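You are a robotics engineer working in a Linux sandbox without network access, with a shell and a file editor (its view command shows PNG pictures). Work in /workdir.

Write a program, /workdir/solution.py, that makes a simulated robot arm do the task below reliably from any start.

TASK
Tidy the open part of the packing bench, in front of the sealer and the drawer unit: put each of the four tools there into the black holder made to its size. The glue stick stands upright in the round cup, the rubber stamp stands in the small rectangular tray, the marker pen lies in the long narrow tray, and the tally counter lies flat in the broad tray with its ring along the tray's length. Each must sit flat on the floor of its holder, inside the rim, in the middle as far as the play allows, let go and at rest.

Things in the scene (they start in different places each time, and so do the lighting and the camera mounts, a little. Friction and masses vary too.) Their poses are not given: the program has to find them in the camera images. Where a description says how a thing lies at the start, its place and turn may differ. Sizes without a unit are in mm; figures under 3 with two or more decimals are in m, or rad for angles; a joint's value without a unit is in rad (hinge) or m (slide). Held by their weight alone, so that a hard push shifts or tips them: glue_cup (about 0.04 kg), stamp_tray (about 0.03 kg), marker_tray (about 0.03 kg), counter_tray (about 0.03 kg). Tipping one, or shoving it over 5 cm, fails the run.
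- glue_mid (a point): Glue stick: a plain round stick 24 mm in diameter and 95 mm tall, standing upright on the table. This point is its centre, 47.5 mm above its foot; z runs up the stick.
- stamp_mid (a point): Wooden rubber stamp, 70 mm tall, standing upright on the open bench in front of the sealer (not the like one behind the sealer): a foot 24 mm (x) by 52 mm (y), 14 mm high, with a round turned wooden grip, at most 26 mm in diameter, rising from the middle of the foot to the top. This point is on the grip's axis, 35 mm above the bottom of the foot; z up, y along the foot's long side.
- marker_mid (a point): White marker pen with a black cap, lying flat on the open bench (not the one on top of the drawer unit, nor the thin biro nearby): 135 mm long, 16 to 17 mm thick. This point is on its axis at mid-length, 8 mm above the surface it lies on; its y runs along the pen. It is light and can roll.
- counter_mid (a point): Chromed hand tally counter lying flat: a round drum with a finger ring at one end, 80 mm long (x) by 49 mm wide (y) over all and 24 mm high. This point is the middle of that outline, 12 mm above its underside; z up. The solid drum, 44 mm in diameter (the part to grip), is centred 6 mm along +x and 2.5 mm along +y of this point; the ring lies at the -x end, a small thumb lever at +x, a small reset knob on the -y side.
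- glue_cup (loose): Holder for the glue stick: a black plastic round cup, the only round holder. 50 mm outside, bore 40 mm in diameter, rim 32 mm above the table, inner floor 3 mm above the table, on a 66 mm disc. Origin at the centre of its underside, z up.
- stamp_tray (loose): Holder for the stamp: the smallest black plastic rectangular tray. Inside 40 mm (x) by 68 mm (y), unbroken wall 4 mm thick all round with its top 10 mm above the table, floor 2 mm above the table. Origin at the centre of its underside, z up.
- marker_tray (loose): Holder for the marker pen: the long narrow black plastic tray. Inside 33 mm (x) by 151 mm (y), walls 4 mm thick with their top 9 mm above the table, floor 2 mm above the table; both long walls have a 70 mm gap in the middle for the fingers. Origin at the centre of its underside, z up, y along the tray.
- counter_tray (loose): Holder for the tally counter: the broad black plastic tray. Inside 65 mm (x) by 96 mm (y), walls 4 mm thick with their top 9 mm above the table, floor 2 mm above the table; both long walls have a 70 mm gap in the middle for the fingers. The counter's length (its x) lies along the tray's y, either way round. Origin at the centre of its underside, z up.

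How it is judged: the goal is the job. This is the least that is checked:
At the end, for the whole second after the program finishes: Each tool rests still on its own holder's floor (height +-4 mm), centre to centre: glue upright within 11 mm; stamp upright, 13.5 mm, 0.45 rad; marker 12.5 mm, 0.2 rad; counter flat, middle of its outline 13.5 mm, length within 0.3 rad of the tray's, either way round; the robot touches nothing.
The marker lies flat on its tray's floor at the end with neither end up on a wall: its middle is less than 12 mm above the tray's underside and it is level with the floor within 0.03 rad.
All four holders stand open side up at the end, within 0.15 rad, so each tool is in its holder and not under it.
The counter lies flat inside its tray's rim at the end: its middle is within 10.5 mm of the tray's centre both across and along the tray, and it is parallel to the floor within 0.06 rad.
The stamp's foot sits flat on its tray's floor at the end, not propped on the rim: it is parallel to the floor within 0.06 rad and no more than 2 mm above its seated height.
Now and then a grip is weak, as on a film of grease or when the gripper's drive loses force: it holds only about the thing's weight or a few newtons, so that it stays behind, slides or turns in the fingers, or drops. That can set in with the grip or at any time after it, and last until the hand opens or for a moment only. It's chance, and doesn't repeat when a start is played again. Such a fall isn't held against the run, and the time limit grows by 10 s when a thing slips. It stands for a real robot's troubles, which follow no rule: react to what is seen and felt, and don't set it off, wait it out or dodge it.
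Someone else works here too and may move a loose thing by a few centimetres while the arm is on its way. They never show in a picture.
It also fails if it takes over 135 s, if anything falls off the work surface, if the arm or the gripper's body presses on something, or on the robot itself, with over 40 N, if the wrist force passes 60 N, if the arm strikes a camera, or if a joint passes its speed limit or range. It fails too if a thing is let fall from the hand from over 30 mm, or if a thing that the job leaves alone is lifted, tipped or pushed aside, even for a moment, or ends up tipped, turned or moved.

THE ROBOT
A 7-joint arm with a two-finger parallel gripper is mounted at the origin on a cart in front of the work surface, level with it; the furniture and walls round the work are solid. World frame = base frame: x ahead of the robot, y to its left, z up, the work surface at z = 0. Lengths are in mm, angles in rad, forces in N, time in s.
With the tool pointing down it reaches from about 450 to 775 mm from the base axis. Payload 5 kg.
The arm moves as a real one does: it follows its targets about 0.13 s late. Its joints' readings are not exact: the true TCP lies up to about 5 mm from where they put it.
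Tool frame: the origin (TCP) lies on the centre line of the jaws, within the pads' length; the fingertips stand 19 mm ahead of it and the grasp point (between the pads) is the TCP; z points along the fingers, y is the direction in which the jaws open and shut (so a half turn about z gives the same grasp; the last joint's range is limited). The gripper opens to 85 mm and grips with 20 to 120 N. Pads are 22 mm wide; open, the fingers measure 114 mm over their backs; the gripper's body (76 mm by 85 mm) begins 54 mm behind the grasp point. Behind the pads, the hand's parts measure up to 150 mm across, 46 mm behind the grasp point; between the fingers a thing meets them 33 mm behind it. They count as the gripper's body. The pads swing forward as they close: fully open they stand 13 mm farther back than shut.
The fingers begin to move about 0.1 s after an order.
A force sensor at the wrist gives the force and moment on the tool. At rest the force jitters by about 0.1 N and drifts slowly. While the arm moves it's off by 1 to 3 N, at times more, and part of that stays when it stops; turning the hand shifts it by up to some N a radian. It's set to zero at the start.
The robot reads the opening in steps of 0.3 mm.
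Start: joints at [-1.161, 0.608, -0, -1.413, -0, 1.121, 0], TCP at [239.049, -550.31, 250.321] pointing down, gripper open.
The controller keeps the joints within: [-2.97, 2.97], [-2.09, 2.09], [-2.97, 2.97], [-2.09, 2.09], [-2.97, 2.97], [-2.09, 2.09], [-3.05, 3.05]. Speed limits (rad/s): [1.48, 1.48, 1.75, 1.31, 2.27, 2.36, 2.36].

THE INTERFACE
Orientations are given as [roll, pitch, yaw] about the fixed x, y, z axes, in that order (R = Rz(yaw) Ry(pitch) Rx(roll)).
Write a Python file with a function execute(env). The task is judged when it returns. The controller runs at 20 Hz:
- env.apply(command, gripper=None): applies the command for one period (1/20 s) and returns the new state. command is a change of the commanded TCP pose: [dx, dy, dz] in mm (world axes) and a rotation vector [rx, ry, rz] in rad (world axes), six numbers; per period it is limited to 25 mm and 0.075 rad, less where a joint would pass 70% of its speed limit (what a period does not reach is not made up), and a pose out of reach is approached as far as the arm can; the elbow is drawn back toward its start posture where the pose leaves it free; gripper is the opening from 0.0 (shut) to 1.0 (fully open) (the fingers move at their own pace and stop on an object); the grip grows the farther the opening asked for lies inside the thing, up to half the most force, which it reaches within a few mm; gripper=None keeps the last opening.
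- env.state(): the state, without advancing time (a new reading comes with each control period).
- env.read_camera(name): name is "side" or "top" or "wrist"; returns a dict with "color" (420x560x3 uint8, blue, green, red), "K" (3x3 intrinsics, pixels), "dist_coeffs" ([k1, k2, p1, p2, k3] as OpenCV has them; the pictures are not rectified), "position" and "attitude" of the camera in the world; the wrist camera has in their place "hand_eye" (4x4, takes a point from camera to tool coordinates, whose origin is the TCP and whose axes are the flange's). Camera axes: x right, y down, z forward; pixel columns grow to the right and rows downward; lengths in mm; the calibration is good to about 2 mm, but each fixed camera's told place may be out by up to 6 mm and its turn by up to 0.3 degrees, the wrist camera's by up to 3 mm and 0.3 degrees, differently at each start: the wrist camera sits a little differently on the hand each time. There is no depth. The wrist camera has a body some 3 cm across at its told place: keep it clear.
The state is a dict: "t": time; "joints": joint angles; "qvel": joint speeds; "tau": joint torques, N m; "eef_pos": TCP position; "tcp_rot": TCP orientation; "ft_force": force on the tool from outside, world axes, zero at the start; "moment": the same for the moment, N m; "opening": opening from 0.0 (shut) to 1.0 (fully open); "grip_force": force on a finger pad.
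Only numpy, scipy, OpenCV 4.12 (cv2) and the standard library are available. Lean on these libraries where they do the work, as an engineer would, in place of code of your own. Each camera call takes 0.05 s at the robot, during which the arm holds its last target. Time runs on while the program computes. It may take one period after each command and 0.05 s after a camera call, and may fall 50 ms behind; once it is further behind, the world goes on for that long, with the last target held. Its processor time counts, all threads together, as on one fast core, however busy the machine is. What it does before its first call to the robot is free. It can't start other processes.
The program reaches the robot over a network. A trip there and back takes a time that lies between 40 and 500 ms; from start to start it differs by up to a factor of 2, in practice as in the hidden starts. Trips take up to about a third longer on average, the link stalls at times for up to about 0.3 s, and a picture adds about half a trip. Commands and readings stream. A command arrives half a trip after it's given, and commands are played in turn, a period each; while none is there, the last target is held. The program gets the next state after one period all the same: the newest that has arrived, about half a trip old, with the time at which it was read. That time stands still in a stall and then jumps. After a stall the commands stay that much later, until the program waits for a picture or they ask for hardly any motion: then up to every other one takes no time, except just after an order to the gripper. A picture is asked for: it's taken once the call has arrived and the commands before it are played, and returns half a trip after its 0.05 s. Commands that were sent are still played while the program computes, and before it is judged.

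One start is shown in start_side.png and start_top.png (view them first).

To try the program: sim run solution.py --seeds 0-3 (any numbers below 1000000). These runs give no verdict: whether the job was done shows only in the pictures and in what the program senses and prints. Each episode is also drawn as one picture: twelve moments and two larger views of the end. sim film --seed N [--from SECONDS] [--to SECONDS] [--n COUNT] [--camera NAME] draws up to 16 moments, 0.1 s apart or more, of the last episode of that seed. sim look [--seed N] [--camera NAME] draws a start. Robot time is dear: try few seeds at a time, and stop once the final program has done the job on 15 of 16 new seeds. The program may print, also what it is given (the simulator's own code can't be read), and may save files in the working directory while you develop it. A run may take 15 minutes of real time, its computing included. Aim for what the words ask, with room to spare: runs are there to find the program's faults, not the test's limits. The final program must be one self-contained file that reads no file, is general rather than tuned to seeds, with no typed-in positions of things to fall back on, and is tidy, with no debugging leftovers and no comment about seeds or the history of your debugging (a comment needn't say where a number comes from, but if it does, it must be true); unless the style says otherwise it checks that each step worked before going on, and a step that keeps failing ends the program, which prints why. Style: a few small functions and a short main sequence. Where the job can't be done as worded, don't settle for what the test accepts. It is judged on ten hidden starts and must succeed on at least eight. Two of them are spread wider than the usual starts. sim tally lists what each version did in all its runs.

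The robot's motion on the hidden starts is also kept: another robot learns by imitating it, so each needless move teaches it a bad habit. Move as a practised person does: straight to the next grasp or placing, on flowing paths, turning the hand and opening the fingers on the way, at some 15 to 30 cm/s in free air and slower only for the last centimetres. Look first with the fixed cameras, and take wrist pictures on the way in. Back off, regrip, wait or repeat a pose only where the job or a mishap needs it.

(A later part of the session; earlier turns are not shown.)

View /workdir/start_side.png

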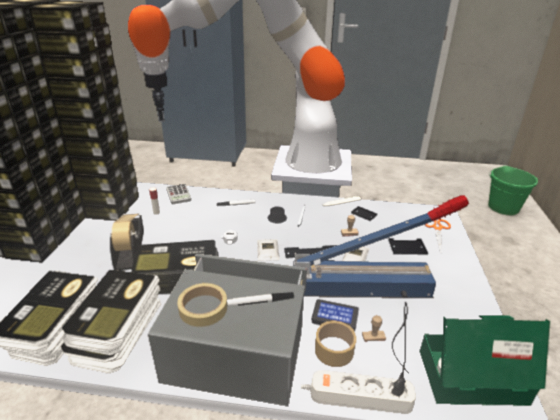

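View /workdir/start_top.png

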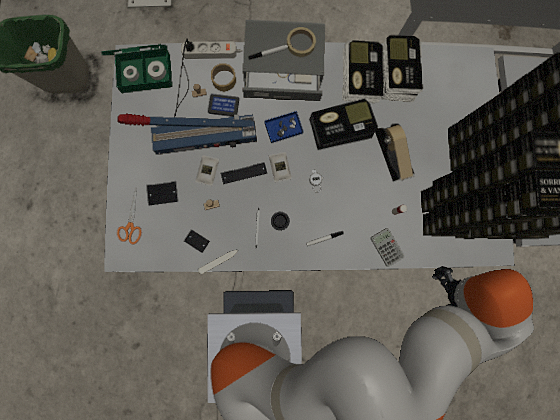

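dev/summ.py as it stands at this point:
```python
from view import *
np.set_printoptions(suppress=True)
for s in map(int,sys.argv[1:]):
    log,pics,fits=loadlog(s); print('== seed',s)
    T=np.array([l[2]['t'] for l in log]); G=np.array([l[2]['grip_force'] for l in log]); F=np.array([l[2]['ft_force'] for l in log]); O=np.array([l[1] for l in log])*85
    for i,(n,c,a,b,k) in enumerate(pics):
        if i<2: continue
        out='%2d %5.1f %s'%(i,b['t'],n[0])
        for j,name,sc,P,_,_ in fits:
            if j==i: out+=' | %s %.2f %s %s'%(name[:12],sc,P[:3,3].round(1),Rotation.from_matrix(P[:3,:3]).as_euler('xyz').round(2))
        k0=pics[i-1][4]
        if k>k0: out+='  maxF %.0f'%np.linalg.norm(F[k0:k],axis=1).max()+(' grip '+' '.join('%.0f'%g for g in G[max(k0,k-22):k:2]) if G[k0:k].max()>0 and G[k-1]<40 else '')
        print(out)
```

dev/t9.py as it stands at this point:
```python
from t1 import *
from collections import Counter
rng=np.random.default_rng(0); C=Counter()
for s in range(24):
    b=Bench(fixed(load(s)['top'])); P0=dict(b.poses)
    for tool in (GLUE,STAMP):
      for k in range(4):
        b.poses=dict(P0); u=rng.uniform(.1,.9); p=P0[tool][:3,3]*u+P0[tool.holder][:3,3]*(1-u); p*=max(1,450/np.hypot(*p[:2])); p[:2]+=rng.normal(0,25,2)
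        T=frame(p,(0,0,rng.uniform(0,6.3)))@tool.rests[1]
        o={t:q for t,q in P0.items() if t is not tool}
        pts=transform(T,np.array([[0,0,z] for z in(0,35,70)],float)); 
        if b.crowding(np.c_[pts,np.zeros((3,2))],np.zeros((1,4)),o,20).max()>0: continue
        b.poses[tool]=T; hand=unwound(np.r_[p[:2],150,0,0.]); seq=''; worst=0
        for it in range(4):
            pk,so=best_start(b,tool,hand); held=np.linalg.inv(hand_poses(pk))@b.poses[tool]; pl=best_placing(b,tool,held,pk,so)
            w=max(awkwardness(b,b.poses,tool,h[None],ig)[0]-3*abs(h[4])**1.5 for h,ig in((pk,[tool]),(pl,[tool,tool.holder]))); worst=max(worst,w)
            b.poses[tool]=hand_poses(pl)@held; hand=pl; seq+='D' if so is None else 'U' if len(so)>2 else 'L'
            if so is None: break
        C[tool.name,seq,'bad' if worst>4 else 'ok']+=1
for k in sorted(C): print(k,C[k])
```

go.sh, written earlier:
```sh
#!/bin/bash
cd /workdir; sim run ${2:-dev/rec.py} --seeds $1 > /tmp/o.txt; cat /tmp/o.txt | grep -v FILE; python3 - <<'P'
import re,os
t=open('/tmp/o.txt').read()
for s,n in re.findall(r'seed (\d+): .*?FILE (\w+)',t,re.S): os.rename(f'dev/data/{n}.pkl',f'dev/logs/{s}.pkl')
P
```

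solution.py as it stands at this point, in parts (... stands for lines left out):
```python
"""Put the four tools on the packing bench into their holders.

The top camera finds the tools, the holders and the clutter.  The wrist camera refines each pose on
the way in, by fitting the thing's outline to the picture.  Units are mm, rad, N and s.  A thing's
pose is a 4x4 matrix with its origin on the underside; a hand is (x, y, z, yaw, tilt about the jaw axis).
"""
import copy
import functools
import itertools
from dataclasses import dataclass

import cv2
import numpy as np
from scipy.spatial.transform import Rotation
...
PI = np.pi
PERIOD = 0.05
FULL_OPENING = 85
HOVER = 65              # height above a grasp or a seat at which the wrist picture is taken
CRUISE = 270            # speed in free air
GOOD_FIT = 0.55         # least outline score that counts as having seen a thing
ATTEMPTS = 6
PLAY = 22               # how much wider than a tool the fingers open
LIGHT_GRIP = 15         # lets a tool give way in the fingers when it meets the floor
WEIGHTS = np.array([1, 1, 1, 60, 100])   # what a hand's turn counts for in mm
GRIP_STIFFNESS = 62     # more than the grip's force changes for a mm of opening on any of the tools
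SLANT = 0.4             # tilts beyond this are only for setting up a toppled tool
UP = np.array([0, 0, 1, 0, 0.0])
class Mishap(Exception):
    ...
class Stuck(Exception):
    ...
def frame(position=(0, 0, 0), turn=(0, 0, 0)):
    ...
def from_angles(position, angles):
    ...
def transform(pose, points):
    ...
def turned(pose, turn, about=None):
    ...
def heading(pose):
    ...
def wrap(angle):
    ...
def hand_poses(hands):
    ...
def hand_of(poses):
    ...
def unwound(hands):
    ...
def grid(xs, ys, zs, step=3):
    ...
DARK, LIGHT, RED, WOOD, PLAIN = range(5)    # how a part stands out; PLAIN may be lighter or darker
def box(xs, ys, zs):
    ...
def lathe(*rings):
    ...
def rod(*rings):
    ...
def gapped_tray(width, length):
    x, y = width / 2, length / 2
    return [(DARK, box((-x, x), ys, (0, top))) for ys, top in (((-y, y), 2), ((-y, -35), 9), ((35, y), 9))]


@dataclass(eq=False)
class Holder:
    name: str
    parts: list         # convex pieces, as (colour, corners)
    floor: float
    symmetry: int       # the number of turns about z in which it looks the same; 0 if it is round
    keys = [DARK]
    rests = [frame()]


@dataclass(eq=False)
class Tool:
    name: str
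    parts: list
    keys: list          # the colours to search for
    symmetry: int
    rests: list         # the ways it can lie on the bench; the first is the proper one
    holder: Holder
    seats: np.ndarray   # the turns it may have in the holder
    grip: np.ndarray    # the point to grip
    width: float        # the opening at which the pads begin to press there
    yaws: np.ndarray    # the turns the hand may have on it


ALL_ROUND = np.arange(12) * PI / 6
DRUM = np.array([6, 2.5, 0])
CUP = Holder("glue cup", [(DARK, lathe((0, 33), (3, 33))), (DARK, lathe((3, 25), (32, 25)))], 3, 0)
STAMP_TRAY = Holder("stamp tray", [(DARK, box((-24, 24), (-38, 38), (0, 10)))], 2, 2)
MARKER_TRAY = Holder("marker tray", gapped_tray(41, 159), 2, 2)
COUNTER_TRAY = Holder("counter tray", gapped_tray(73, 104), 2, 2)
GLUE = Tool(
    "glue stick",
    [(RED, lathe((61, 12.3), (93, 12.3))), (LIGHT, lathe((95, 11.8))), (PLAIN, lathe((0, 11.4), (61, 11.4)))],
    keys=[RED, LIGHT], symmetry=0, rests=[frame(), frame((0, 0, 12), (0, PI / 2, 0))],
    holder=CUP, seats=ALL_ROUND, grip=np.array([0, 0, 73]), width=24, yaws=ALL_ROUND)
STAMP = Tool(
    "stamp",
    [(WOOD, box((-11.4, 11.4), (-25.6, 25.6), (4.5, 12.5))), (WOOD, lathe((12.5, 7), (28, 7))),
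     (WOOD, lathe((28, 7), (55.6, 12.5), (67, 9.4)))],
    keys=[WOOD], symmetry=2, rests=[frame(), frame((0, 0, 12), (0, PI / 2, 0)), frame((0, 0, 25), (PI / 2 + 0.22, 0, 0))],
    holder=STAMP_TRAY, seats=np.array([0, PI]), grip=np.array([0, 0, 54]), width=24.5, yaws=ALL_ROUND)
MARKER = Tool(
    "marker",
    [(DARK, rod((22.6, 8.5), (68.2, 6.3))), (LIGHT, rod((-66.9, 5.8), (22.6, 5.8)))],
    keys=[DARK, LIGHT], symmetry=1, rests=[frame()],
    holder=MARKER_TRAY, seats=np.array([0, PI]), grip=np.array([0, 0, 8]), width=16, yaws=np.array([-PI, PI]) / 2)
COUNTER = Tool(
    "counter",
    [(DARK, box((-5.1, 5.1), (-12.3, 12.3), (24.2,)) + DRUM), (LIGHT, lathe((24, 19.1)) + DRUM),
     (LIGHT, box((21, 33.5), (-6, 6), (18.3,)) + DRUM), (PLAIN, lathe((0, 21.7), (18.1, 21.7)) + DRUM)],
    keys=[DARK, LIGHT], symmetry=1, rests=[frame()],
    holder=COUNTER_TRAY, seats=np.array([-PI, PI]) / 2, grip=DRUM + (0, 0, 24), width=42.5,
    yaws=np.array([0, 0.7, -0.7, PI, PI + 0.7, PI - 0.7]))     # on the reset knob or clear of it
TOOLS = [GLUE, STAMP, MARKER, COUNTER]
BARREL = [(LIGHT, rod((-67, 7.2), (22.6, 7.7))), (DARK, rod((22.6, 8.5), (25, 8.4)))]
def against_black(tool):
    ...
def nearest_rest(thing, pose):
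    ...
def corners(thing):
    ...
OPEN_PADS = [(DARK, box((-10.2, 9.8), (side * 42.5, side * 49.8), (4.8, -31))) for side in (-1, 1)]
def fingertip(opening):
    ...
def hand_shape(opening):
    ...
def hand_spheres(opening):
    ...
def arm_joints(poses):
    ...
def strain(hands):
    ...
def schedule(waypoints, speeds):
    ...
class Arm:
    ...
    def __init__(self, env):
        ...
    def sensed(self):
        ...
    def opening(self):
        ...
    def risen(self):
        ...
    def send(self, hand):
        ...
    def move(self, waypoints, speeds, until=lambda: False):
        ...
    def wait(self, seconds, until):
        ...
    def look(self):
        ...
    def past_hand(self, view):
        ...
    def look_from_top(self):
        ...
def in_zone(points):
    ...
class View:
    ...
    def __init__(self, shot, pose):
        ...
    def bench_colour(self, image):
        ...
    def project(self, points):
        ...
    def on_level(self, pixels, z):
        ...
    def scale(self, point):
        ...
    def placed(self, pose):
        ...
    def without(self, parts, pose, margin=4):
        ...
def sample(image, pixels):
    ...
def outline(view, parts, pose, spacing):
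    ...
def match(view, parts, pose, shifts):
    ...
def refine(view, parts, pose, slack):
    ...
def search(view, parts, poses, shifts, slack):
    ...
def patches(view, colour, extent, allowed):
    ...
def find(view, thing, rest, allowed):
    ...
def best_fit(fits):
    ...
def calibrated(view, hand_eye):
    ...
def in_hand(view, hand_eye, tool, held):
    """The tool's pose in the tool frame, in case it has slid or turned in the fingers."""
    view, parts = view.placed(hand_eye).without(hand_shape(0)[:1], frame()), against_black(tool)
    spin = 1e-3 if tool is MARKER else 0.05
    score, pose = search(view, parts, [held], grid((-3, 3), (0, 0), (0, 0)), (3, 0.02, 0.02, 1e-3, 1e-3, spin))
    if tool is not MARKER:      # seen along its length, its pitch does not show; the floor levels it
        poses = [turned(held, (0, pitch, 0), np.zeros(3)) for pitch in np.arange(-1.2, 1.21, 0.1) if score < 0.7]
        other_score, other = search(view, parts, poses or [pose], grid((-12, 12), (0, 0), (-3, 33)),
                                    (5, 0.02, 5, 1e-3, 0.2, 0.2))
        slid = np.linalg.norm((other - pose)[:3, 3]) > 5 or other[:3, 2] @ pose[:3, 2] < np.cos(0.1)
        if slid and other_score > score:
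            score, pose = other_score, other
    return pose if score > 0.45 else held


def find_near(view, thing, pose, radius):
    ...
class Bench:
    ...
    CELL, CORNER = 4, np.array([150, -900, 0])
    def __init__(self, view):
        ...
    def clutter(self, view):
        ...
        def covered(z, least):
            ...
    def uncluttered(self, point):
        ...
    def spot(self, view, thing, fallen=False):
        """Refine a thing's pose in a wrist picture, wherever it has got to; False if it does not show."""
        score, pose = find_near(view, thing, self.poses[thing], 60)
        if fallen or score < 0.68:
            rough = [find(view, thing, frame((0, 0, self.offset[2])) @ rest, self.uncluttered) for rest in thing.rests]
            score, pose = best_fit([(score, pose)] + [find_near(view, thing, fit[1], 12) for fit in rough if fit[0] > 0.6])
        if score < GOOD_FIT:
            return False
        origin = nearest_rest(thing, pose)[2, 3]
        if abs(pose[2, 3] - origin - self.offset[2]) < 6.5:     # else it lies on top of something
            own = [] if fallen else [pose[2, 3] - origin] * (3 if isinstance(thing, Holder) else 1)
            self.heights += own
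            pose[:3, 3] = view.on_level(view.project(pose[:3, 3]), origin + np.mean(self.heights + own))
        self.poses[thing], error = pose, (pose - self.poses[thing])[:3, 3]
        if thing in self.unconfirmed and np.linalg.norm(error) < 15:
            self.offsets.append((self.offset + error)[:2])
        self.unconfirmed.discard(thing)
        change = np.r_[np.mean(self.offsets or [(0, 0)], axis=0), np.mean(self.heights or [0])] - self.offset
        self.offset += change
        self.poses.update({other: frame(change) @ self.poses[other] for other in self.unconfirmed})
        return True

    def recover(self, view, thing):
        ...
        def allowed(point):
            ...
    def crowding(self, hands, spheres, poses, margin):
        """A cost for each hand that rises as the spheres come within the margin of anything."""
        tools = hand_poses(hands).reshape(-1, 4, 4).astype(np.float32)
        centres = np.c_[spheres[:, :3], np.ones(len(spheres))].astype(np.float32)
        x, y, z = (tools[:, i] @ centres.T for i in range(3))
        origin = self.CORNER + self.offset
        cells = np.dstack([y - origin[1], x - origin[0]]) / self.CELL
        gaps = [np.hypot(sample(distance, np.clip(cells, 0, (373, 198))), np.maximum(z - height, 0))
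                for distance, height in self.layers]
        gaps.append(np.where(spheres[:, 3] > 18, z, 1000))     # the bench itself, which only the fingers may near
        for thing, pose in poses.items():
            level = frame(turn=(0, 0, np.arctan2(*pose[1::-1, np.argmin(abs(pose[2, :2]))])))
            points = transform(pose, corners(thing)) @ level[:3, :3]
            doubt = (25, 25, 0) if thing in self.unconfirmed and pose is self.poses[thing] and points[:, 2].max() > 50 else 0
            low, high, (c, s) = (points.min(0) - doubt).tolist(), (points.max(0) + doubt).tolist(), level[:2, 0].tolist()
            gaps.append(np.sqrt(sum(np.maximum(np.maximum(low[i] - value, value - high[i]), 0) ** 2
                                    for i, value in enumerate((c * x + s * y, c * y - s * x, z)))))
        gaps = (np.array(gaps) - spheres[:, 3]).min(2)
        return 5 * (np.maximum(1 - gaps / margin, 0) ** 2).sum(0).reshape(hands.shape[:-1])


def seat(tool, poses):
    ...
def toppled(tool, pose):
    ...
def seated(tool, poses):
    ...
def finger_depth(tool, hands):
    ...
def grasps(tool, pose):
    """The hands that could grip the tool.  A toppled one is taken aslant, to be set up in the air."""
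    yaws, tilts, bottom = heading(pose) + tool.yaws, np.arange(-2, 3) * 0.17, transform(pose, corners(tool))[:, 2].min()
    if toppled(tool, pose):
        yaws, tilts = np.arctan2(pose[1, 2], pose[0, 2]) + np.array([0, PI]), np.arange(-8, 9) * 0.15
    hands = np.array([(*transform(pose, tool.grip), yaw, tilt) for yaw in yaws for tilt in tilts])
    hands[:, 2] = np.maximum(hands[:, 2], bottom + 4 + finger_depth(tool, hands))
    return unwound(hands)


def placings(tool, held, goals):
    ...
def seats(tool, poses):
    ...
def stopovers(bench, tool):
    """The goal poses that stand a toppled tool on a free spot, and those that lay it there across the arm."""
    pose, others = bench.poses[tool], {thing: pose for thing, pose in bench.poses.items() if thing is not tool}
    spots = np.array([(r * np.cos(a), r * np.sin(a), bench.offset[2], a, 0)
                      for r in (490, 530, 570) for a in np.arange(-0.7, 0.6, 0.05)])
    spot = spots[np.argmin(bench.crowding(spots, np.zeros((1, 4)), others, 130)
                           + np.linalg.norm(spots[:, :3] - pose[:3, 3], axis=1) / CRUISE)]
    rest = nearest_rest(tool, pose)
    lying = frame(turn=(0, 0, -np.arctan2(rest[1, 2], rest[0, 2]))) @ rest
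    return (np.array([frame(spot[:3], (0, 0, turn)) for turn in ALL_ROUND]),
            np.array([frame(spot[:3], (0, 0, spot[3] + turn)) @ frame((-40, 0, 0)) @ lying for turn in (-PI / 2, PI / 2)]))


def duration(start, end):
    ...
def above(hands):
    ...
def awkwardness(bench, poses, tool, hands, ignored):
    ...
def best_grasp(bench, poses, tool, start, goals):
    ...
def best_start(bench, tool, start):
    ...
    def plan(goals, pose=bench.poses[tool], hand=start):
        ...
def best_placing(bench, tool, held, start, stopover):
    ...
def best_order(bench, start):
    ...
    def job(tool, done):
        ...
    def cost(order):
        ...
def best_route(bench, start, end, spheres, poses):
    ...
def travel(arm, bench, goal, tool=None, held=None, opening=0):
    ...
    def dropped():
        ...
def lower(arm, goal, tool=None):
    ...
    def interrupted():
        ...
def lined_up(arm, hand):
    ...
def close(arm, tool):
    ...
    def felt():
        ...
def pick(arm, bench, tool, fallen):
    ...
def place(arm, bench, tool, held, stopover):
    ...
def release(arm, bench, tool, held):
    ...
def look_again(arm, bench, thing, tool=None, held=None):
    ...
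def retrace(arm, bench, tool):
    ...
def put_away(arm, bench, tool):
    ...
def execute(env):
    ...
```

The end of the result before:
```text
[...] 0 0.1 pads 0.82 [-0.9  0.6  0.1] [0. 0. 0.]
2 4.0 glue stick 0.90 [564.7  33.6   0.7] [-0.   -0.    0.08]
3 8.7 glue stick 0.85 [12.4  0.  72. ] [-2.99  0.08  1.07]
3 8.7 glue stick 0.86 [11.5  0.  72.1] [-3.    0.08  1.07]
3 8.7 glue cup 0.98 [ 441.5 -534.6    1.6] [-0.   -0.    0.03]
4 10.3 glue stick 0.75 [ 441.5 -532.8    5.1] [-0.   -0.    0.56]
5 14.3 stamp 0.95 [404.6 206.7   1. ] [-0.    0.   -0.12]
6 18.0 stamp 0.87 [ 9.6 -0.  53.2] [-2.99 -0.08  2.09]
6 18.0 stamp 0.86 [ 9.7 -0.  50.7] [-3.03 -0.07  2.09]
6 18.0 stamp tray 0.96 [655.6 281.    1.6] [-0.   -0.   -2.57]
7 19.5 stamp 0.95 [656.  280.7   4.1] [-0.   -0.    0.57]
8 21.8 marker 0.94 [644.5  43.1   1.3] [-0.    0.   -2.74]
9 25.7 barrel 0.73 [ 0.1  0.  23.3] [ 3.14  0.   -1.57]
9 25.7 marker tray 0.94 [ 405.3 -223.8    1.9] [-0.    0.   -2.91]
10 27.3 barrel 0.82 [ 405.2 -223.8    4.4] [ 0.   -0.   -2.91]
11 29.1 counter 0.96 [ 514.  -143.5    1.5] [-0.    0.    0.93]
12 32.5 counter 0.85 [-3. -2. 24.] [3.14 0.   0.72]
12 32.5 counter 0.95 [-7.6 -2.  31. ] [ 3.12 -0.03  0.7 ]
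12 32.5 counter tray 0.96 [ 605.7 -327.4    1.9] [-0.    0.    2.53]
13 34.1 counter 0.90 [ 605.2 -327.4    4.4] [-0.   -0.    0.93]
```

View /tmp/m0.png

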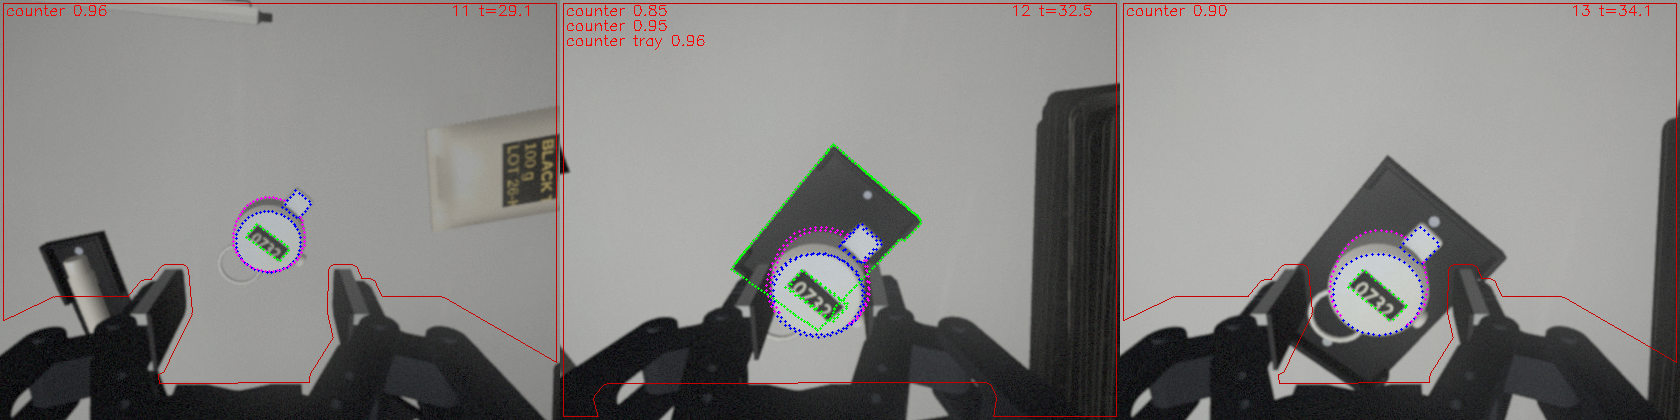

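```bash
cd /workdir/dev; python3 summ.py 9 10 11 12 13 14 4 6 5| grep -E "seed|\| (counter|glue stick|stamp) [01].*\| (counter|glue stick|stamp) [01]" | cut -c1-150
```

```text
== seed 9
 3   6.4 w | stamp 0.84 [-0.8 -0.  54. ] [-3.14 -0.   -2.58] | stamp 0.88 [ 0.3 -0.  51.4] [-3.13  0.01 -2.58] | stamp tray 0.96 [ 423.1 -197.8    1.2
 6  14.1 w | glue stick 0.89 [13. -0. 72.] [ 2.99 -0.08 -2.09] | glue stick 0.89 [10.9 -0.  72.7] [ 3.01 -0.07 -2.08] | glue cup 0.98 [646.9 269.5   1
12  30.2 w | counter 0.85 [ 6.2  2.  24. ] [-3.14  0.   -2.46] | counter 0.85 [ 5.6  2.  24.4] [-3.12  0.02 -2.45] | counter tray 0.96 [ 603.4 -218.4 
== seed 10
 3   7.8 w | counter 0.92 [-6.7 -2.  24. ] [3.14 0.   0.67] | counter 0.96 [-6.4 -2.  22.1] [ 3.11 -0.04  0.68] | counter tray 0.96 [548.  153.5   1.8
 6  16.6 w | stamp 0.87 [ 0.1 -0.  54. ] [-3.14  0.   -2.59] | stamp 0.89 [ 0.1 -0.  52. ] [-3.13  0.03 -2.58] | stamp tray 0.96 [ 517.  -338.1    1.7
 9  24.3 w | glue stick 0.91 [ 0.5 -0.  73. ] [-3.14  0.   -2.1 ] | glue stick 0.90 [-1.2 -0.  72.8] [-3.12  0.01 -2.07] | glue cup 0.98 [ 459.3 -166.
== seed 11
 3   7.5 w | stamp 0.81 [-0.2 -0.  54. ] [-3.14  0.   -2.1 ] | stamp 0.80 [-0.2 -0.  53.9] [-3.14  0.   -2.1 ] | stamp tray 0.96 [ 656.3 -217.5    1.3
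 9  25.6 w | counter 0.94 [-3.9  2.5 24. ] [ 3.14 -0.    0.02] | counter 0.89 [-5.4  2.5 25.8] [ 3.14 -0.02  0.01] | counter tray 0.94 [619.8  33.    
12  32.6 w | glue stick 0.84 [ 0.2  0.  73. ] [-3.14 -0.   -1.57] | glue stick 0.87 [-1.3  0.  72.9] [-3.12 -0.   -1.6 ] | glue cup 0.98 [ 397.5 -204.
== seed 12
 3   7.0 w | glue stick 0.86 [ 0.1 -0.  73. ] [-3.14 -0.   -1.06] | glue stick 0.86 [-0.7 -0.  72.2] [-3.13 -0.01 -0.96] | glue cup 0.98 [ 472.7 -110.
 9  23.1 w | stamp 0.77 [-0.9 -0.  54. ] [-3.14  0.   -3.14] | stamp 0.80 [-0.4  0.  51.7] [ 3.14  0.05 -3.14] | stamp tray 0.95 [606.5 296.8   2.4] [
12  30.0 w | counter 0.85 [-5.5  2.5 24. ] [ 3.14 -0.   -0.01] | counter 0.87 [-4.6  2.5 21.9] [-3.14 -0.02  0.  ] | counter tray 0.95 [438.  165.8   
== seed 13
 3   7.4 w | counter 0.98 [-7.4  5.8 23.1] [-3.03 -0.13 -0.7 ] | counter 1.00 [-7.3  5.8 21.5] [-3.01 -0.15 -0.69] | counter tray 0.95 [516.6  95.8   
 9  21.5 w | stamp 0.83 [-1.3 -0.  54. ] [-3.14 -0.   -2.11] | stamp 0.82 [-1.4 -0.  52.5] [-3.12  0.01 -2.09] | stamp tray 0.96 [ 460.  -153.8    2.1
13  30.8 w | glue stick 0.81 [-0.3 -0.  73. ] [-3.14  0.   -2.11] | glue stick 0.84 [-2.  -0.  73.4] [-3.13  0.01 -2.13] | glue cup 0.98 [405.4 309.1 
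== seed 14
 3   8.7 w | glue stick 0.85 [12.4  0.  72. ] [-2.99  0.08  1.07] | glue stick 0.86 [11.5  0.  72.1] [-3.    0.08  1.07] | glue cup 0.98 [ 441.5 -534.
 6  18.0 w | stamp 0.87 [ 9.6 -0.  53.2] [-2.99 -0.08  2.09] | stamp 0.86 [ 9.7 -0.  50.7] [-3.03 -0.07  2.09] | stamp tray 0.96 [655.6 281.    1.6] [
12  32.5 w | counter 0.85 [-3. -2. 24.] [3.14 0.   0.72] | counter 0.95 [-7.6 -2.  31. ] [ 3.12 -0.03  0.7 ] | counter tray 0.96 [ 605.7 -327.4    1.9
== seed 4
 3   7.7 w | counter 0.89 [ 7.8  2.  24. ] [-3.14  0.   -2.46] | counter 0.89 [ 6.9  2.  24.5] [-3.12  0.03 -2.45] | counter tray 0.93 [609.9 281.5   
 6  16.1 w | stamp 0.88 [-0.4  0.  54. ] [3.14 0.   2.61] | stamp 0.88 [-0.9  0.  55.2] [3.13 0.01 2.61] | stamp tray 0.96 [ 647.9 -216.5    2. ] [-0.
 9  23.5 w | glue stick 0.79 [ 1. -0. 73.] [-3.14 -0.   -1.05] | glue stick 0.79 [-0.3 -0.  72.1] [-3.12 -0.01 -0.96] | glue cup 0.97 [ 582.  -339.2  
== seed 6
 3   8.1 w | counter 0.90 [-2.6  5.8 24. ] [-3.14 -0.   -0.69] | counter 0.90 [-3.8  5.8 24.6] [-3.12 -0.03 -0.69] | counter tray 0.96 [369.6 294.6   
 6  15.3 w | stamp 0.83 [-0.3 -0.  54. ] [-3.14 -0.   -2.09] | stamp 0.82 [-0.3 -0.  53.3] [-3.13  0.01 -2.08] | stamp tray 0.96 [662.3  31.6   1.8] [
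 9  24.0 w | glue stick 0.77 [ 0.7  0.  73. ] [ 3.14  0.   -2.12] | glue stick 0.78 [-1.5 -0.  73.1] [-3.12  0.01 -2.09] | glue cup 0.98 [ 356.2 -330.
== seed 5
```

```bash
cd /workdir && python3 - <<'P'
s=open('solution.py').read()
old='''        slid = np.linalg.norm((other - pose)[:3, 3]) > 5 or other[:3, 2] @ pose[:3, 2] < np.cos(0.1)
        if slid and other_score > score:
            score, pose = other_score, other
'''
new='''        far = np.linalg.norm((other - pose)[:3, 3]) > 5 or other[:3, 2] @ pose[:3, 2] < np.cos(0.1)
        sunk = other[2, 3] > pose[2, 3] + 1.5       # safe to believe: at worst the tool is let go a little high
        if (far and other_score > score) or (sunk and not far):
            score, pose = other_score, other
'''
assert old in s; s=s.replace(old,new)
def rep(a,b):
    global s
    assert s.count(a)==1,a; s=s.replace(a,b)
rep('''pose is a 4x4 matrix with its origin on the underside; a hand is (x, y, z, yaw, tilt about the jaw axis).
''','''pose is a 4x4 matrix with its origin on the underside.  A hand is a pose of the gripper, written as
(x, y, z, yaw, tilt about the jaw axis).
''')
rep('''    keys=[WOOD], symmetry=2, rests=[frame(), frame((0, 0, 12), (0, PI / 2, 0)), frame((0, 0, 25), (PI / 2 + 0.22, 0, 0))],
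''','''    keys=[WOOD], symmetry=2,
    rests=[frame(), frame((0, 0, 12), (0, PI / 2, 0)), frame((0, 0, 25), (PI / 2 + 0.22, 0, 0))],
''')
rep('''            score, pose = best_fit([(score, pose)] + [find_near(view, thing, fit[1], 12) for fit in rough if fit[0] > 0.6])
''','''            fine = [find_near(view, thing, fit[1], 12) for fit in rough if fit[0] > 0.6]
            score, pose = best_fit([(score, pose)] + fine)
''')
rep('''            doubt = (25, 25, 0) if thing in self.unconfirmed and pose is self.poses[thing] and points[:, 2].max() > 50 else 0
            low, high, (c, s) = (points.min(0) - doubt).tolist(), (points.max(0) + doubt).tolist(), level[:2, 0].tolist()
''','''            unsure = thing in self.unconfirmed and pose is self.poses[thing] and points[:, 2].max() > 50
            doubt = np.array([25, 25, 0]) * unsure      # someone may have moved it, and it would topple
            low, high = (points.min(0) - doubt).tolist(), (points.max(0) + doubt).tolist()
            c, s = level[:2, 0].tolist()
''')
rep('''    return (np.array([frame(spot[:3], (0, 0, turn)) for turn in ALL_ROUND]),
            np.array([frame(spot[:3], (0, 0, spot[3] + turn)) @ frame((-40, 0, 0)) @ lying for turn in (-PI / 2, PI / 2)]))
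''','''    return (np.array([frame(spot[:3], (0, 0, turn)) for turn in ALL_ROUND]),
            np.array([frame(spot[:3], (0, 0, spot[3] + turn)) @ lying for turn in (-PI / 2, PI / 2)]))
''')
rep('''    lying = frame(turn=(0, 0, -np.arctan2(rest[1, 2], rest[0, 2]))) @ rest
''','''    lying = frame((-40, 0, 0), (0, 0, -np.arctan2(rest[1, 2], rest[0, 2]))) @ rest
''')
rep('''    yaws, tilts, bottom = heading(pose) + tool.yaws, np.arange(-2, 3) * 0.17, transform(pose, corners(tool))[:, 2].min()
''','''    yaws, tilts = heading(pose) + tool.yaws, np.arange(-2, 3) * 0.17
''')
rep('''    hands[:, 2] = np.maximum(hands[:, 2], bottom + 4 + finger_depth(tool, hands))
''','''    bottom = transform(pose, corners(tool))[:, 2].min()
    hands[:, 2] = np.maximum(hands[:, 2], bottom + 4 + finger_depth(tool, hands))
''')
open('solution.py','w').write(s)
P
awk 'length>120{print FILENAME": "FNR": "length}' solution.py; python3 -m pyflakes solution.py 2>&1 | head; cd dev; python3 t9.py | tail -20; sed -i "s/^DROP=.*/DROP={'glue stick':0.5,'stamp':0.5,'marker':0.4,'counter':0.5}/" drop.py
```

```text
('glue stick', 'D', 'bad') 1
('glue stick', 'D', 'ok') 12
('glue stick', 'LD', 'bad') 4
('glue stick', 'LD', 'ok') 17
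('stamp', 'D', 'ok') 11
('stamp', 'LD', 'bad') 3
('stamp', 'LD', 'ok') 18
('stamp', 'LUD', 'ok') 4
('stamp', 'UD', 'ok') 8
```

```bash
cd /workdir && dev/go.sh 7-8 dev/drop.py; cd dev; python3 summ.py 7 8 | cut -c1-230
```

```text
seed 7: ran (77.21 s, 2.3 s of it while the program computed)
  peaks (forces smoothed over 0.04 s; joint_speed as a share of its limit): {'wrist_N': 34.03, 'joint_speed': 0.66}
  printed:
    carry glue stick stopover None [ 437.77 -349.56   74.11   -1.1     0.  ]
    Mishap: the glue stick slipped from the fingers
    carry glue stick stopover (1, array([ 382., -310.,   13.])) [ 7.0713e+02 -3.1046e+02  2.6680e+01 -2.7100e+00 -3.0000e-01]
    carry glue stick stopover None [ 416.37 -255.83   27.11   -2.17    0.6 ]
    carry marker stopover None [ 534.47 -139.42   25.02   -1.04    0.  ]
    Mishap: the marker slipped from the fingers
    carry marker stopover None [572.47 192.99  24.89  -1.32   0.  ]
    carry stamp stopover None [616.35  37.99  55.97  -1.19   0.  ]
    Mishap: the stamp slipped from the fingers
    carry stamp stopover (1, array([ 456., -183.,   14.])) [ 4.6881e+02  1.3636e+02  3.6060e+01 -4.1000e-01 -1.5000e-01]
    carry stamp stopover None [ 473.08 -133.4    27.51   -1.86    0.75]
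    carry counter stopover None [458.06 320.64  26.03  -0.63   0.  ]
    Mishap: the counter slipped from the fingers
    carry counter stopover None [498.39 -58.28  25.93  -1.55   0.  ]
seed 8: ran (72.23 s, 3.49 s of it while the program computed)
  peaks (forces smoothed over 0.04 s; joint_speed as a share of its limit): {'wrist_N': 42.39, 'joint_speed': 0.7}; upsets: ['glue was moved 16 mm at 28.0 s']
  printed:
    carry stamp stopover None [ 4.8174e+02 -1.6474e+02  5.4920e+01 -6.0000e-01 -1.7000e-01]
    Mishap: the stamp slipped from the fingers
    carry stamp stopover None [617.01  21.74  26.18  -1.18   0.75]
    carry counter stopover None [471.62  77.56  26.16  -0.88   0.  ]
    Mishap: the counter slipped from the fingers
    carry counter stopover None [5.5477e+02 2.6651e+02 2.6060e+01 4.5000e-01 1.7000e-01]
    carry counter stopover None [612.28 325.56  35.28   1.04   0.  ]
    carry glue stick stopover None [394.64 293.33  75.58   1.05   0.  ]
    Mishap: the glue stick slipped from the fingers
    Mishap: the fingers met something on the way to the glue stick
    Mishap: the fingers met something on the way to the glue stick
    Mishap: the fingers met something on the way to the glue stick
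    Mishap: the fingers met something on the way to the glue stick
    carry glue stick stopover None [ 5.7886e+02 -9.1290e+01  2.8660e+01  2.2100e+00  4.5000e-01]
    Giving up: the glue stick is not in the glue cup after 6 tries
seed 7 drawn, picture: /workdir/pics/film_52_7.png
seed 8 drawn, picture: /workdir/pics/film_52_8.png
2 run
== seed 7
 2   2.9 w | glue stick 0.81 [ 437.8 -349.5    1.1] [ 0.   -0.   -0.05]  maxF 4
 3   7.4 w | glue stick 0.24 [ 464.7 -370.1    1.1] [ 0.   -0.   -0.04] | glue stick 0.37 [ 702.4 -310.5    1.1] [ 0.   -0.   -0.13] | glue stick 0.99 [ 636.3 -342.4   13.1] [-3.1   1.57 -2.67] | glue stick 0.99 [ 637.  -342.1   1
 4   9.7 w | glue stick 0.78 [ 640.9 -341.1   13.1] [-3.06  1.57 -2.63] | glue stick 0.30 [ 680.4 -322.2    1.1] [-0.   -0.    0.05] | glue stick 0.80 [ 638.4 -342.3   13.1] [-2.87  1.57 -2.44] | glue stick 0.78 [ 640.7 -341.4    
 5  14.2 w | glue stick 0.75 [75.3 -0.  -8.6] [ 0.   -1.27  0.01] | glue stick 0.72 [70.9  0.  -6.9] [ 0.   -1.23  0.02]  maxF 3
 6  15.8 w | glue stick 0.77 [ 380.4 -311.4   13.6] [1.62 1.57 2.6 ]  maxF 1 grip 34 32 31 23 20 19 18 16 15 13 0
 7  18.1 w | glue stick 0.73 [ 376.3 -319.6    9.4] [1.63 1.57 2.64] | glue stick 0.33 [ 421.3 -249.4    1.1] [ 0.    0.   -0.14] | glue stick 0.83 [ 373.8 -317.2   13.1] [ 3.01  1.57 -2.31] | glue stick 0.86 [ 375.1 -316.    13.1
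 8  22.7 w | glue stick 0.81 [50.3 -0.  52.8] [-3.14 -0.97 -3.14] | glue stick 0.86 [49.5 -0.  54.1] [-3.14 -0.98 -3.13] | glue cup 1.00 [ 671.4 -182.4    1.4] [-0. -0.  0.]  maxF 5
 9  24.4 w | glue stick 0.76 [ 671.3 -183.2    5. ] [0.   0.   1.06]  maxF 5 grip 37 34 31 27 24 23 20 19 17 16 0
10  26.7 w | marker 0.98 [ 534.5 -139.4    1.7] [ 0.    0.   -2.61]  maxF 2
11  31.9 w | marker 0.00 [ 473.2 -175.5    1.7] [ 0.    0.   -3.09] | marker 0.63 [571.8 192.9   1.6] [ 0.    0.   -2.89] | marker 0.64 [571.8 193.    1.6] [ 0.    0.   -2.89]  maxF 4 grip 0 0 0 0 0 0 0 0 0 0 0
12  33.0 w | marker 0.58 [572.5 193.    1.6] [ 0.    0.   -2.89] | marker 0.58 [572.5 193.1   1.6] [ 0.  -0.  -2.9]  maxF 3
13  36.1 w | barrel 0.46 [-0.6  0.  23.3] [-3.14 -0.    1.57] | marker tray 0.94 [569.9 300.4   2.2] [-0.    0.   -2.73]  maxF 16
14  37.8 w | barrel 0.46 [570.  300.2   4.7] [-0.    0.   -2.72]  maxF 1 grip 42 41 37 29 27 26 22 20 19 18 0
15  39.9 w | stamp 1.00 [616.4  38.    2. ] [-0.   -0.    1.96]  maxF 2
16  43.1 w | stamp 0.03 [ 4.3 -0.  54. ] [3.14 0.   3.14] | stamp 0.26 [26.8 -0.  81.7] [ 3.14 -0.23  3.1 ] | stamp tray 0.76 [481.9 139.6   2.4] [ 0.  -0.   2.7]  maxF 4 grip 21 59 59 59 59 59 59 59 0 0 0
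17  44.5 w | stamp 0.01 [612.4  22.    2. ] [-0.  -0.   2.2] | stamp 0.57 [480.2 129.6   2.2] [ 0.   -0.    1.04] | stamp 0.83 [517.9 115.3  14.2] [-2.17  1.57  0.56] | stamp 0.61 [513.2 118.9  27.2] [ 1.79  0.   -1.96] | stamp 0.
18  45.5 w | stamp 0.96 [518.4 115.   23.6] [-2.04  1.57  0.69] | stamp 0.46 [502.2 119.6   2.2] [-0.    0.    2.75] | stamp 0.90 [517.  116.3  14.2] [-2.46  1.57  0.27] | stamp 0.60 [513.1 121.9  27.2] [ 1.79 -0.   -1.91] | stamp
19  49.3 w | stamp 0.95 [55.2  0.   4.2] [ 0.   -1.42  0.  ] | stamp 0.98 [54.9 -0.   6.7] [ 0.   -1.45  0.  ]  maxF 3
20  50.9 w | stamp 0.97 [ 458.7 -183.5   14.7] [0.26 1.57 1.53]  maxF 4 grip 42 41 40 31 29 28 23 22 21 20 0
21  52.9 w | stamp 0.84 [ 457.5 -185.1   14.2] [0.26 1.57 1.53] | stamp 0.65 [ 472.  -146.6    2.2] [ 0.    0.   -0.08] | stamp 0.84 [ 457.  -185.1   14.2] [-2.88  1.57 -1.61] | stamp 0.60 [ 474.7 -123.9   27.2] [1.79 0.   0.01] |
22  58.2 w | stamp 0.57 [31.5  0.  46.5] [-3.14 -0.82  3.14] | stamp 0.77 [29.4 -0.  43.1] [ 3.14 -0.58  3.14] | stamp tray 1.00 [483.3 138.1   1.8] [-0.    0.    2.73]  maxF 3
23  59.2 w | stamp 0.81 [29.3 -0.  43.1] [ 3.14 -0.58 -3.14] | stamp 0.81 [28.6 -0.  45.4] [ 3.14 -0.57 -3.14] | stamp tray 1.00 [483.7 137.8   1.7] [-0.    0.    2.73]  maxF 2
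24  61.2 w | stamp 0.82 [483.7 137.5   4.2] [-0.    0.    2.75]  maxF 43 grip 42 41 32 31 30 25 25 21 19 19 0
25  63.1 w | counter 0.88 [451.7 322.2   2. ] [ 0.    0.   -0.63]  maxF 3
26  68.4 w | counter 0.00 [381.1 283.7   2. ] [ 0.    0.   -1.11] | counter 0.91 [495.6 -51.7   1.9] [ 0.    0.   -1.55] | counter 0.91 [495.6 -51.7   1.9] [ 0.    0.   -1.55]  maxF 7 grip 0 0 0 0 0 0 0 0 0 0 0
27  69.4 w | counter 0.90 [495.8 -52.4   2.2] [ 0.    0.   -1.55] | counter 0.90 [495.8 -52.3   1.9] [ 0.    0.   -1.55] | counter 0.90 [495.8 -52.3   1.9] [ 0.    0.   -1.55]  maxF 3
28  73.3 w | counter 0.89 [-3.7  2.5 24. ] [-3.14 -0.    0.  ] | counter 0.95 [-6.1  2.5 22.1] [-3.14 -0.12 -0.  ] | counter tray 0.95 [ 521.  -355.4    2.1] [0.   0.   2.83]  maxF 9
29  75.0 w | counter 0.82 [ 521.5 -355.2    4.6] [-0.    0.   -1.88]  maxF 17 grip 38 36 34 23 21 19 18 17 16 15 0
== seed 8
 2   3.5 w | stamp 0.94 [ 481.7 -164.7    0.9] [-0.   -0.    2.54]  maxF 4
 3   8.0 w | stamp 0.01 [ 533.7 -108.7    0.9] [-0.   -0.    2.86] | stamp 0.34 [607.3   2.9   0.9] [-0.  -0.   1.7] | stamp 0.75 [637.5 -27.   12.9] [ 3.07  1.57 -1.26] | stamp 0.66 [633.  -26.2  25.9] [ 1.79 -0.   -2.82] | stamp
 4  10.0 w | stamp 0.60 [634.7 -26.2  25.7] [ 1.79 -0.   -2.79] | stamp 0.65 [623.1  10.8   0.9] [ 0.   -0.    0.47] | stamp 0.90 [637.5 -27.9  12.9] [-0.36  1.57  1.6 ] | stamp 0.60 [634.8 -25.9  25.9] [ 1.79 -0.   -2.78] | stamp
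 5  15.6 w | stamp 0.71 [27.8  0.  46.5] [ 3.14 -0.82 -3.12] | stamp 0.77 [24.3 -0.  51.2] [ 3.13 -1.04 -3.09] | stamp tray 1.00 [696.7  34.6   1.8] [-0.   -0.   -2.68]  maxF 3
 6  16.7 w | stamp 0.67 [24.1 -0.  51.2] [ 3.13 -1.04 -3.09] | stamp 0.66 [24.8 -0.  49.8] [ 3.12 -1.07 -3.1 ] | stamp tray 1.00 [697.4  33.7   2.1] [-0.   -0.   -2.68]  maxF 4
 7  18.4 w | stamp 0.69 [703.9  35.9   4.6] [ 0.02 -0.    0.54]  maxF 22 grip 38 29 28 27 27 22 22 11 8 0 0
 8  21.6 w | counter 0.92 [465.9  80.6   2.2] [ 0.    0.   -0.88]  maxF 3
 9  25.8 w | counter 0.03 [441.6 145.    2.2] [ 0.    0.   -0.48] | counter 0.66 [555.8 264.6   2.1] [ 0.   -0.    1.12] | counter 0.66 [555.8 264.6   2.1] [ 0.   -0.    1.12]  maxF 11 grip 0 0 0 0 0 0 0 0 0 0 0
10  28.7 w | counter 0.75 [554.6 260.    2.1] [ 0.   -0.    1.15] | counter 0.66 [561.8 265.8   2.1] [-0.    0.    2.69] | counter 0.67 [561.8 266.    3.8] [-0.    0.    2.68]  maxF 2
11  31.5 w | counter 0.68 [-7.   5.8 23.1] [-3.03 -0.13 -0.71] | counter 0.71 [-2.1  5.8 18.6] [-3.11 -0.03 -0.7 ] | counter tray 0.94 [609.2 315.6   2.3] [-0.   0.   2.7]  maxF 12
12  33.2 w | counter 0.61 [610.5 318.6   8. ] [ 0.   -0.    0.99]  maxF 8 grip 41 37 29 28 23 21 20 19 18 17 0
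13  34.6 w | counter 0.73 [611.4 319.1  11.3] [ 0.   -0.    1.04] | counter 0.61 [613.5 326.5   2.2] [ 0.   -0.   -2.72] | counter 0.61 [613.5 326.5   2.2] [ 0.   -0.   -2.72]  maxF 2
14  37.2 w | counter 0.72 [-3.4  2.5 24. ] [-3.14  0.    0.01] | counter 0.78 [-8.8  2.5 26.2] [-3.14 -0.18 -0.01] | counter tray 0.94 [608.7 315.    2.6] [-0.    0.    2.71]  maxF 5
15  39.3 w | counter 0.77 [-6.9  2.5 26.2] [-3.14 -0.18 -0.06] | counter 0.79 [-10.6   2.5  25.5] [-3.12 -0.39 -0.12] | counter tray 0.92 [608.7 315.3   2.8] [-0.   0.   2.7]  maxF 33
16  41.3 w | counter 0.69 [609.4 315.5   5.4] [-0.02  0.    1.15]  maxF 16 grip 35 25 24 23 22 20 19 18 17 17 0
17  43.4 w | glue stick 0.82 [394.6 293.3   2.6] [-0.   -0.    0.01]  maxF 4
18  48.3 w | glue stick 0.00 [334.6 233.3   2.6] [-0.   -0.    0.01] | glue stick 0.32 [574.3 -82.    2.6] [-0.    0.    0.07] | glue stick 0.85 [531.2 -33.9  14.6] [2.95 1.57 2.07] | glue stick 0.67 [533.4 -33.7  14.6] [3.01 1.57
19  50.5 w | glue stick 0.82 [535.8 -32.7  14.6] [3.03 1.57 2.09] | glue stick 0.39 [560.4 -67.5   2.6] [ 0.   -0.    0.02] | glue stick 0.54 [533.4 -34.1  14.6] [2.8  1.57 1.9 ]  maxF 3
20  52.9 w | glue stick 0.96 [535.7 -32.4  14.6] [3.03 1.57 2.09] | glue stick 0.36 [551.4 -56.2   2.6] [-0.    0.    0.02] | glue stick 0.87 [530.2 -34.1  14.6] [2.83 1.57 1.96] | glue stick 0.87 [531.8 -33.9   9.4] [2.92 1.57 2.
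21  53.9 w | glue stick 0.82 [534.3 -31.3   9. ] [3.02 1.57 2.09] | glue stick 0.40 [560.4 -68.2   2.6] [-0.    0.    0.01] | glue stick 0.75 [532.3 -34.9  14.6] [ 0.27  1.57 -0.61] | glue stick 0.82 [536.  -32.9  14.6] [2.6  1.57
22  56.3 w | glue stick 0.95 [535.7 -32.5  14.6] [2.94 1.57 2.  ] | glue stick 0.49 [695.5  35.5   2.6] [ 0.   -0.   -0.07] | glue stick 0.91 [530.7 -33.8  14.6] [2.81 1.57 1.93] | glue stick 0.87 [531.9 -33.8   9.2] [2.92 1.57 2.
23  57.3 w | glue stick 0.62 [532.6 -33.4  10.6] [2.86 1.57 1.96] | glue stick 0.41 [560.3 -67.7   2.6] [ 0.   -0.    0.03] | glue stick 0.62 [533.2 -34.1  14.6] [2.85 1.57 1.96] | glue stick 0.82 [535.9 -32.8  14.6] [2.95 1.57 2.
24  59.7 w | glue stick 0.96 [535.5 -32.4  14.6] [2.99 1.57 2.05] | glue stick 0.32 [691.5  33.4   2.6] [ 0.   -0.   -0.09] | glue stick 0.89 [530.3 -34.1  14.6] [2.83 1.57 1.96] | glue stick 0.89 [531.6 -33.9   9.4] [2.92 1.57 2.
25  60.8 w | glue stick 0.82 [534.3 -31.4   8.7] [2.99 1.57 2.06] | glue stick 0.40 [560.2 -67.8   2.6] [-0.   -0.    0.01] | glue stick 0.72 [532.3 -35.2  14.6] [ 0.23  1.57 -0.64] | glue stick 0.82 [536.  -33.1  14.6] [2.5  1.57
26  63.2 w | glue stick 0.84 [531.9 -33.7   9.2] [2.93 1.57 2.03] | glue stick 0.31 [552.  -56.2   2.6] [0.   0.   0.11] | glue stick 0.88 [530.3 -33.9  14.6] [2.8  1.57 1.93] | glue stick 0.85 [532.8 -34.5  14.6] [2.92 1.57 2.02]
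27  64.7 w | glue stick 0.81 [535.5 -32.6  14.6] [2.97 1.57 2.03] | glue stick 0.35 [560.4 -67.8   2.6] [ 0.   -0.   -0.01] | glue stick 0.57 [533.1 -34.   14.6] [2.77 1.57 1.87]  maxF 4
28  69.3 w | glue stick 0.91 [62.  -0.  44.4] [-3.14 -1.12 -3.14] | glue stick 0.92 [60.7 -0.  46. ] [ 3.14 -1.21 -3.11] | glue cup 0.96 [ 581.  -239.8    1.5] [ 0.   -0.   -0.05]  maxF 23
29  70.8 w | glue stick 0.56 [ 583.7 -250.5    4.9] [ 0.03  0.   -1.11]  maxF 3 grip 44 37 33 25 24 22 21 17 16 15 0
```

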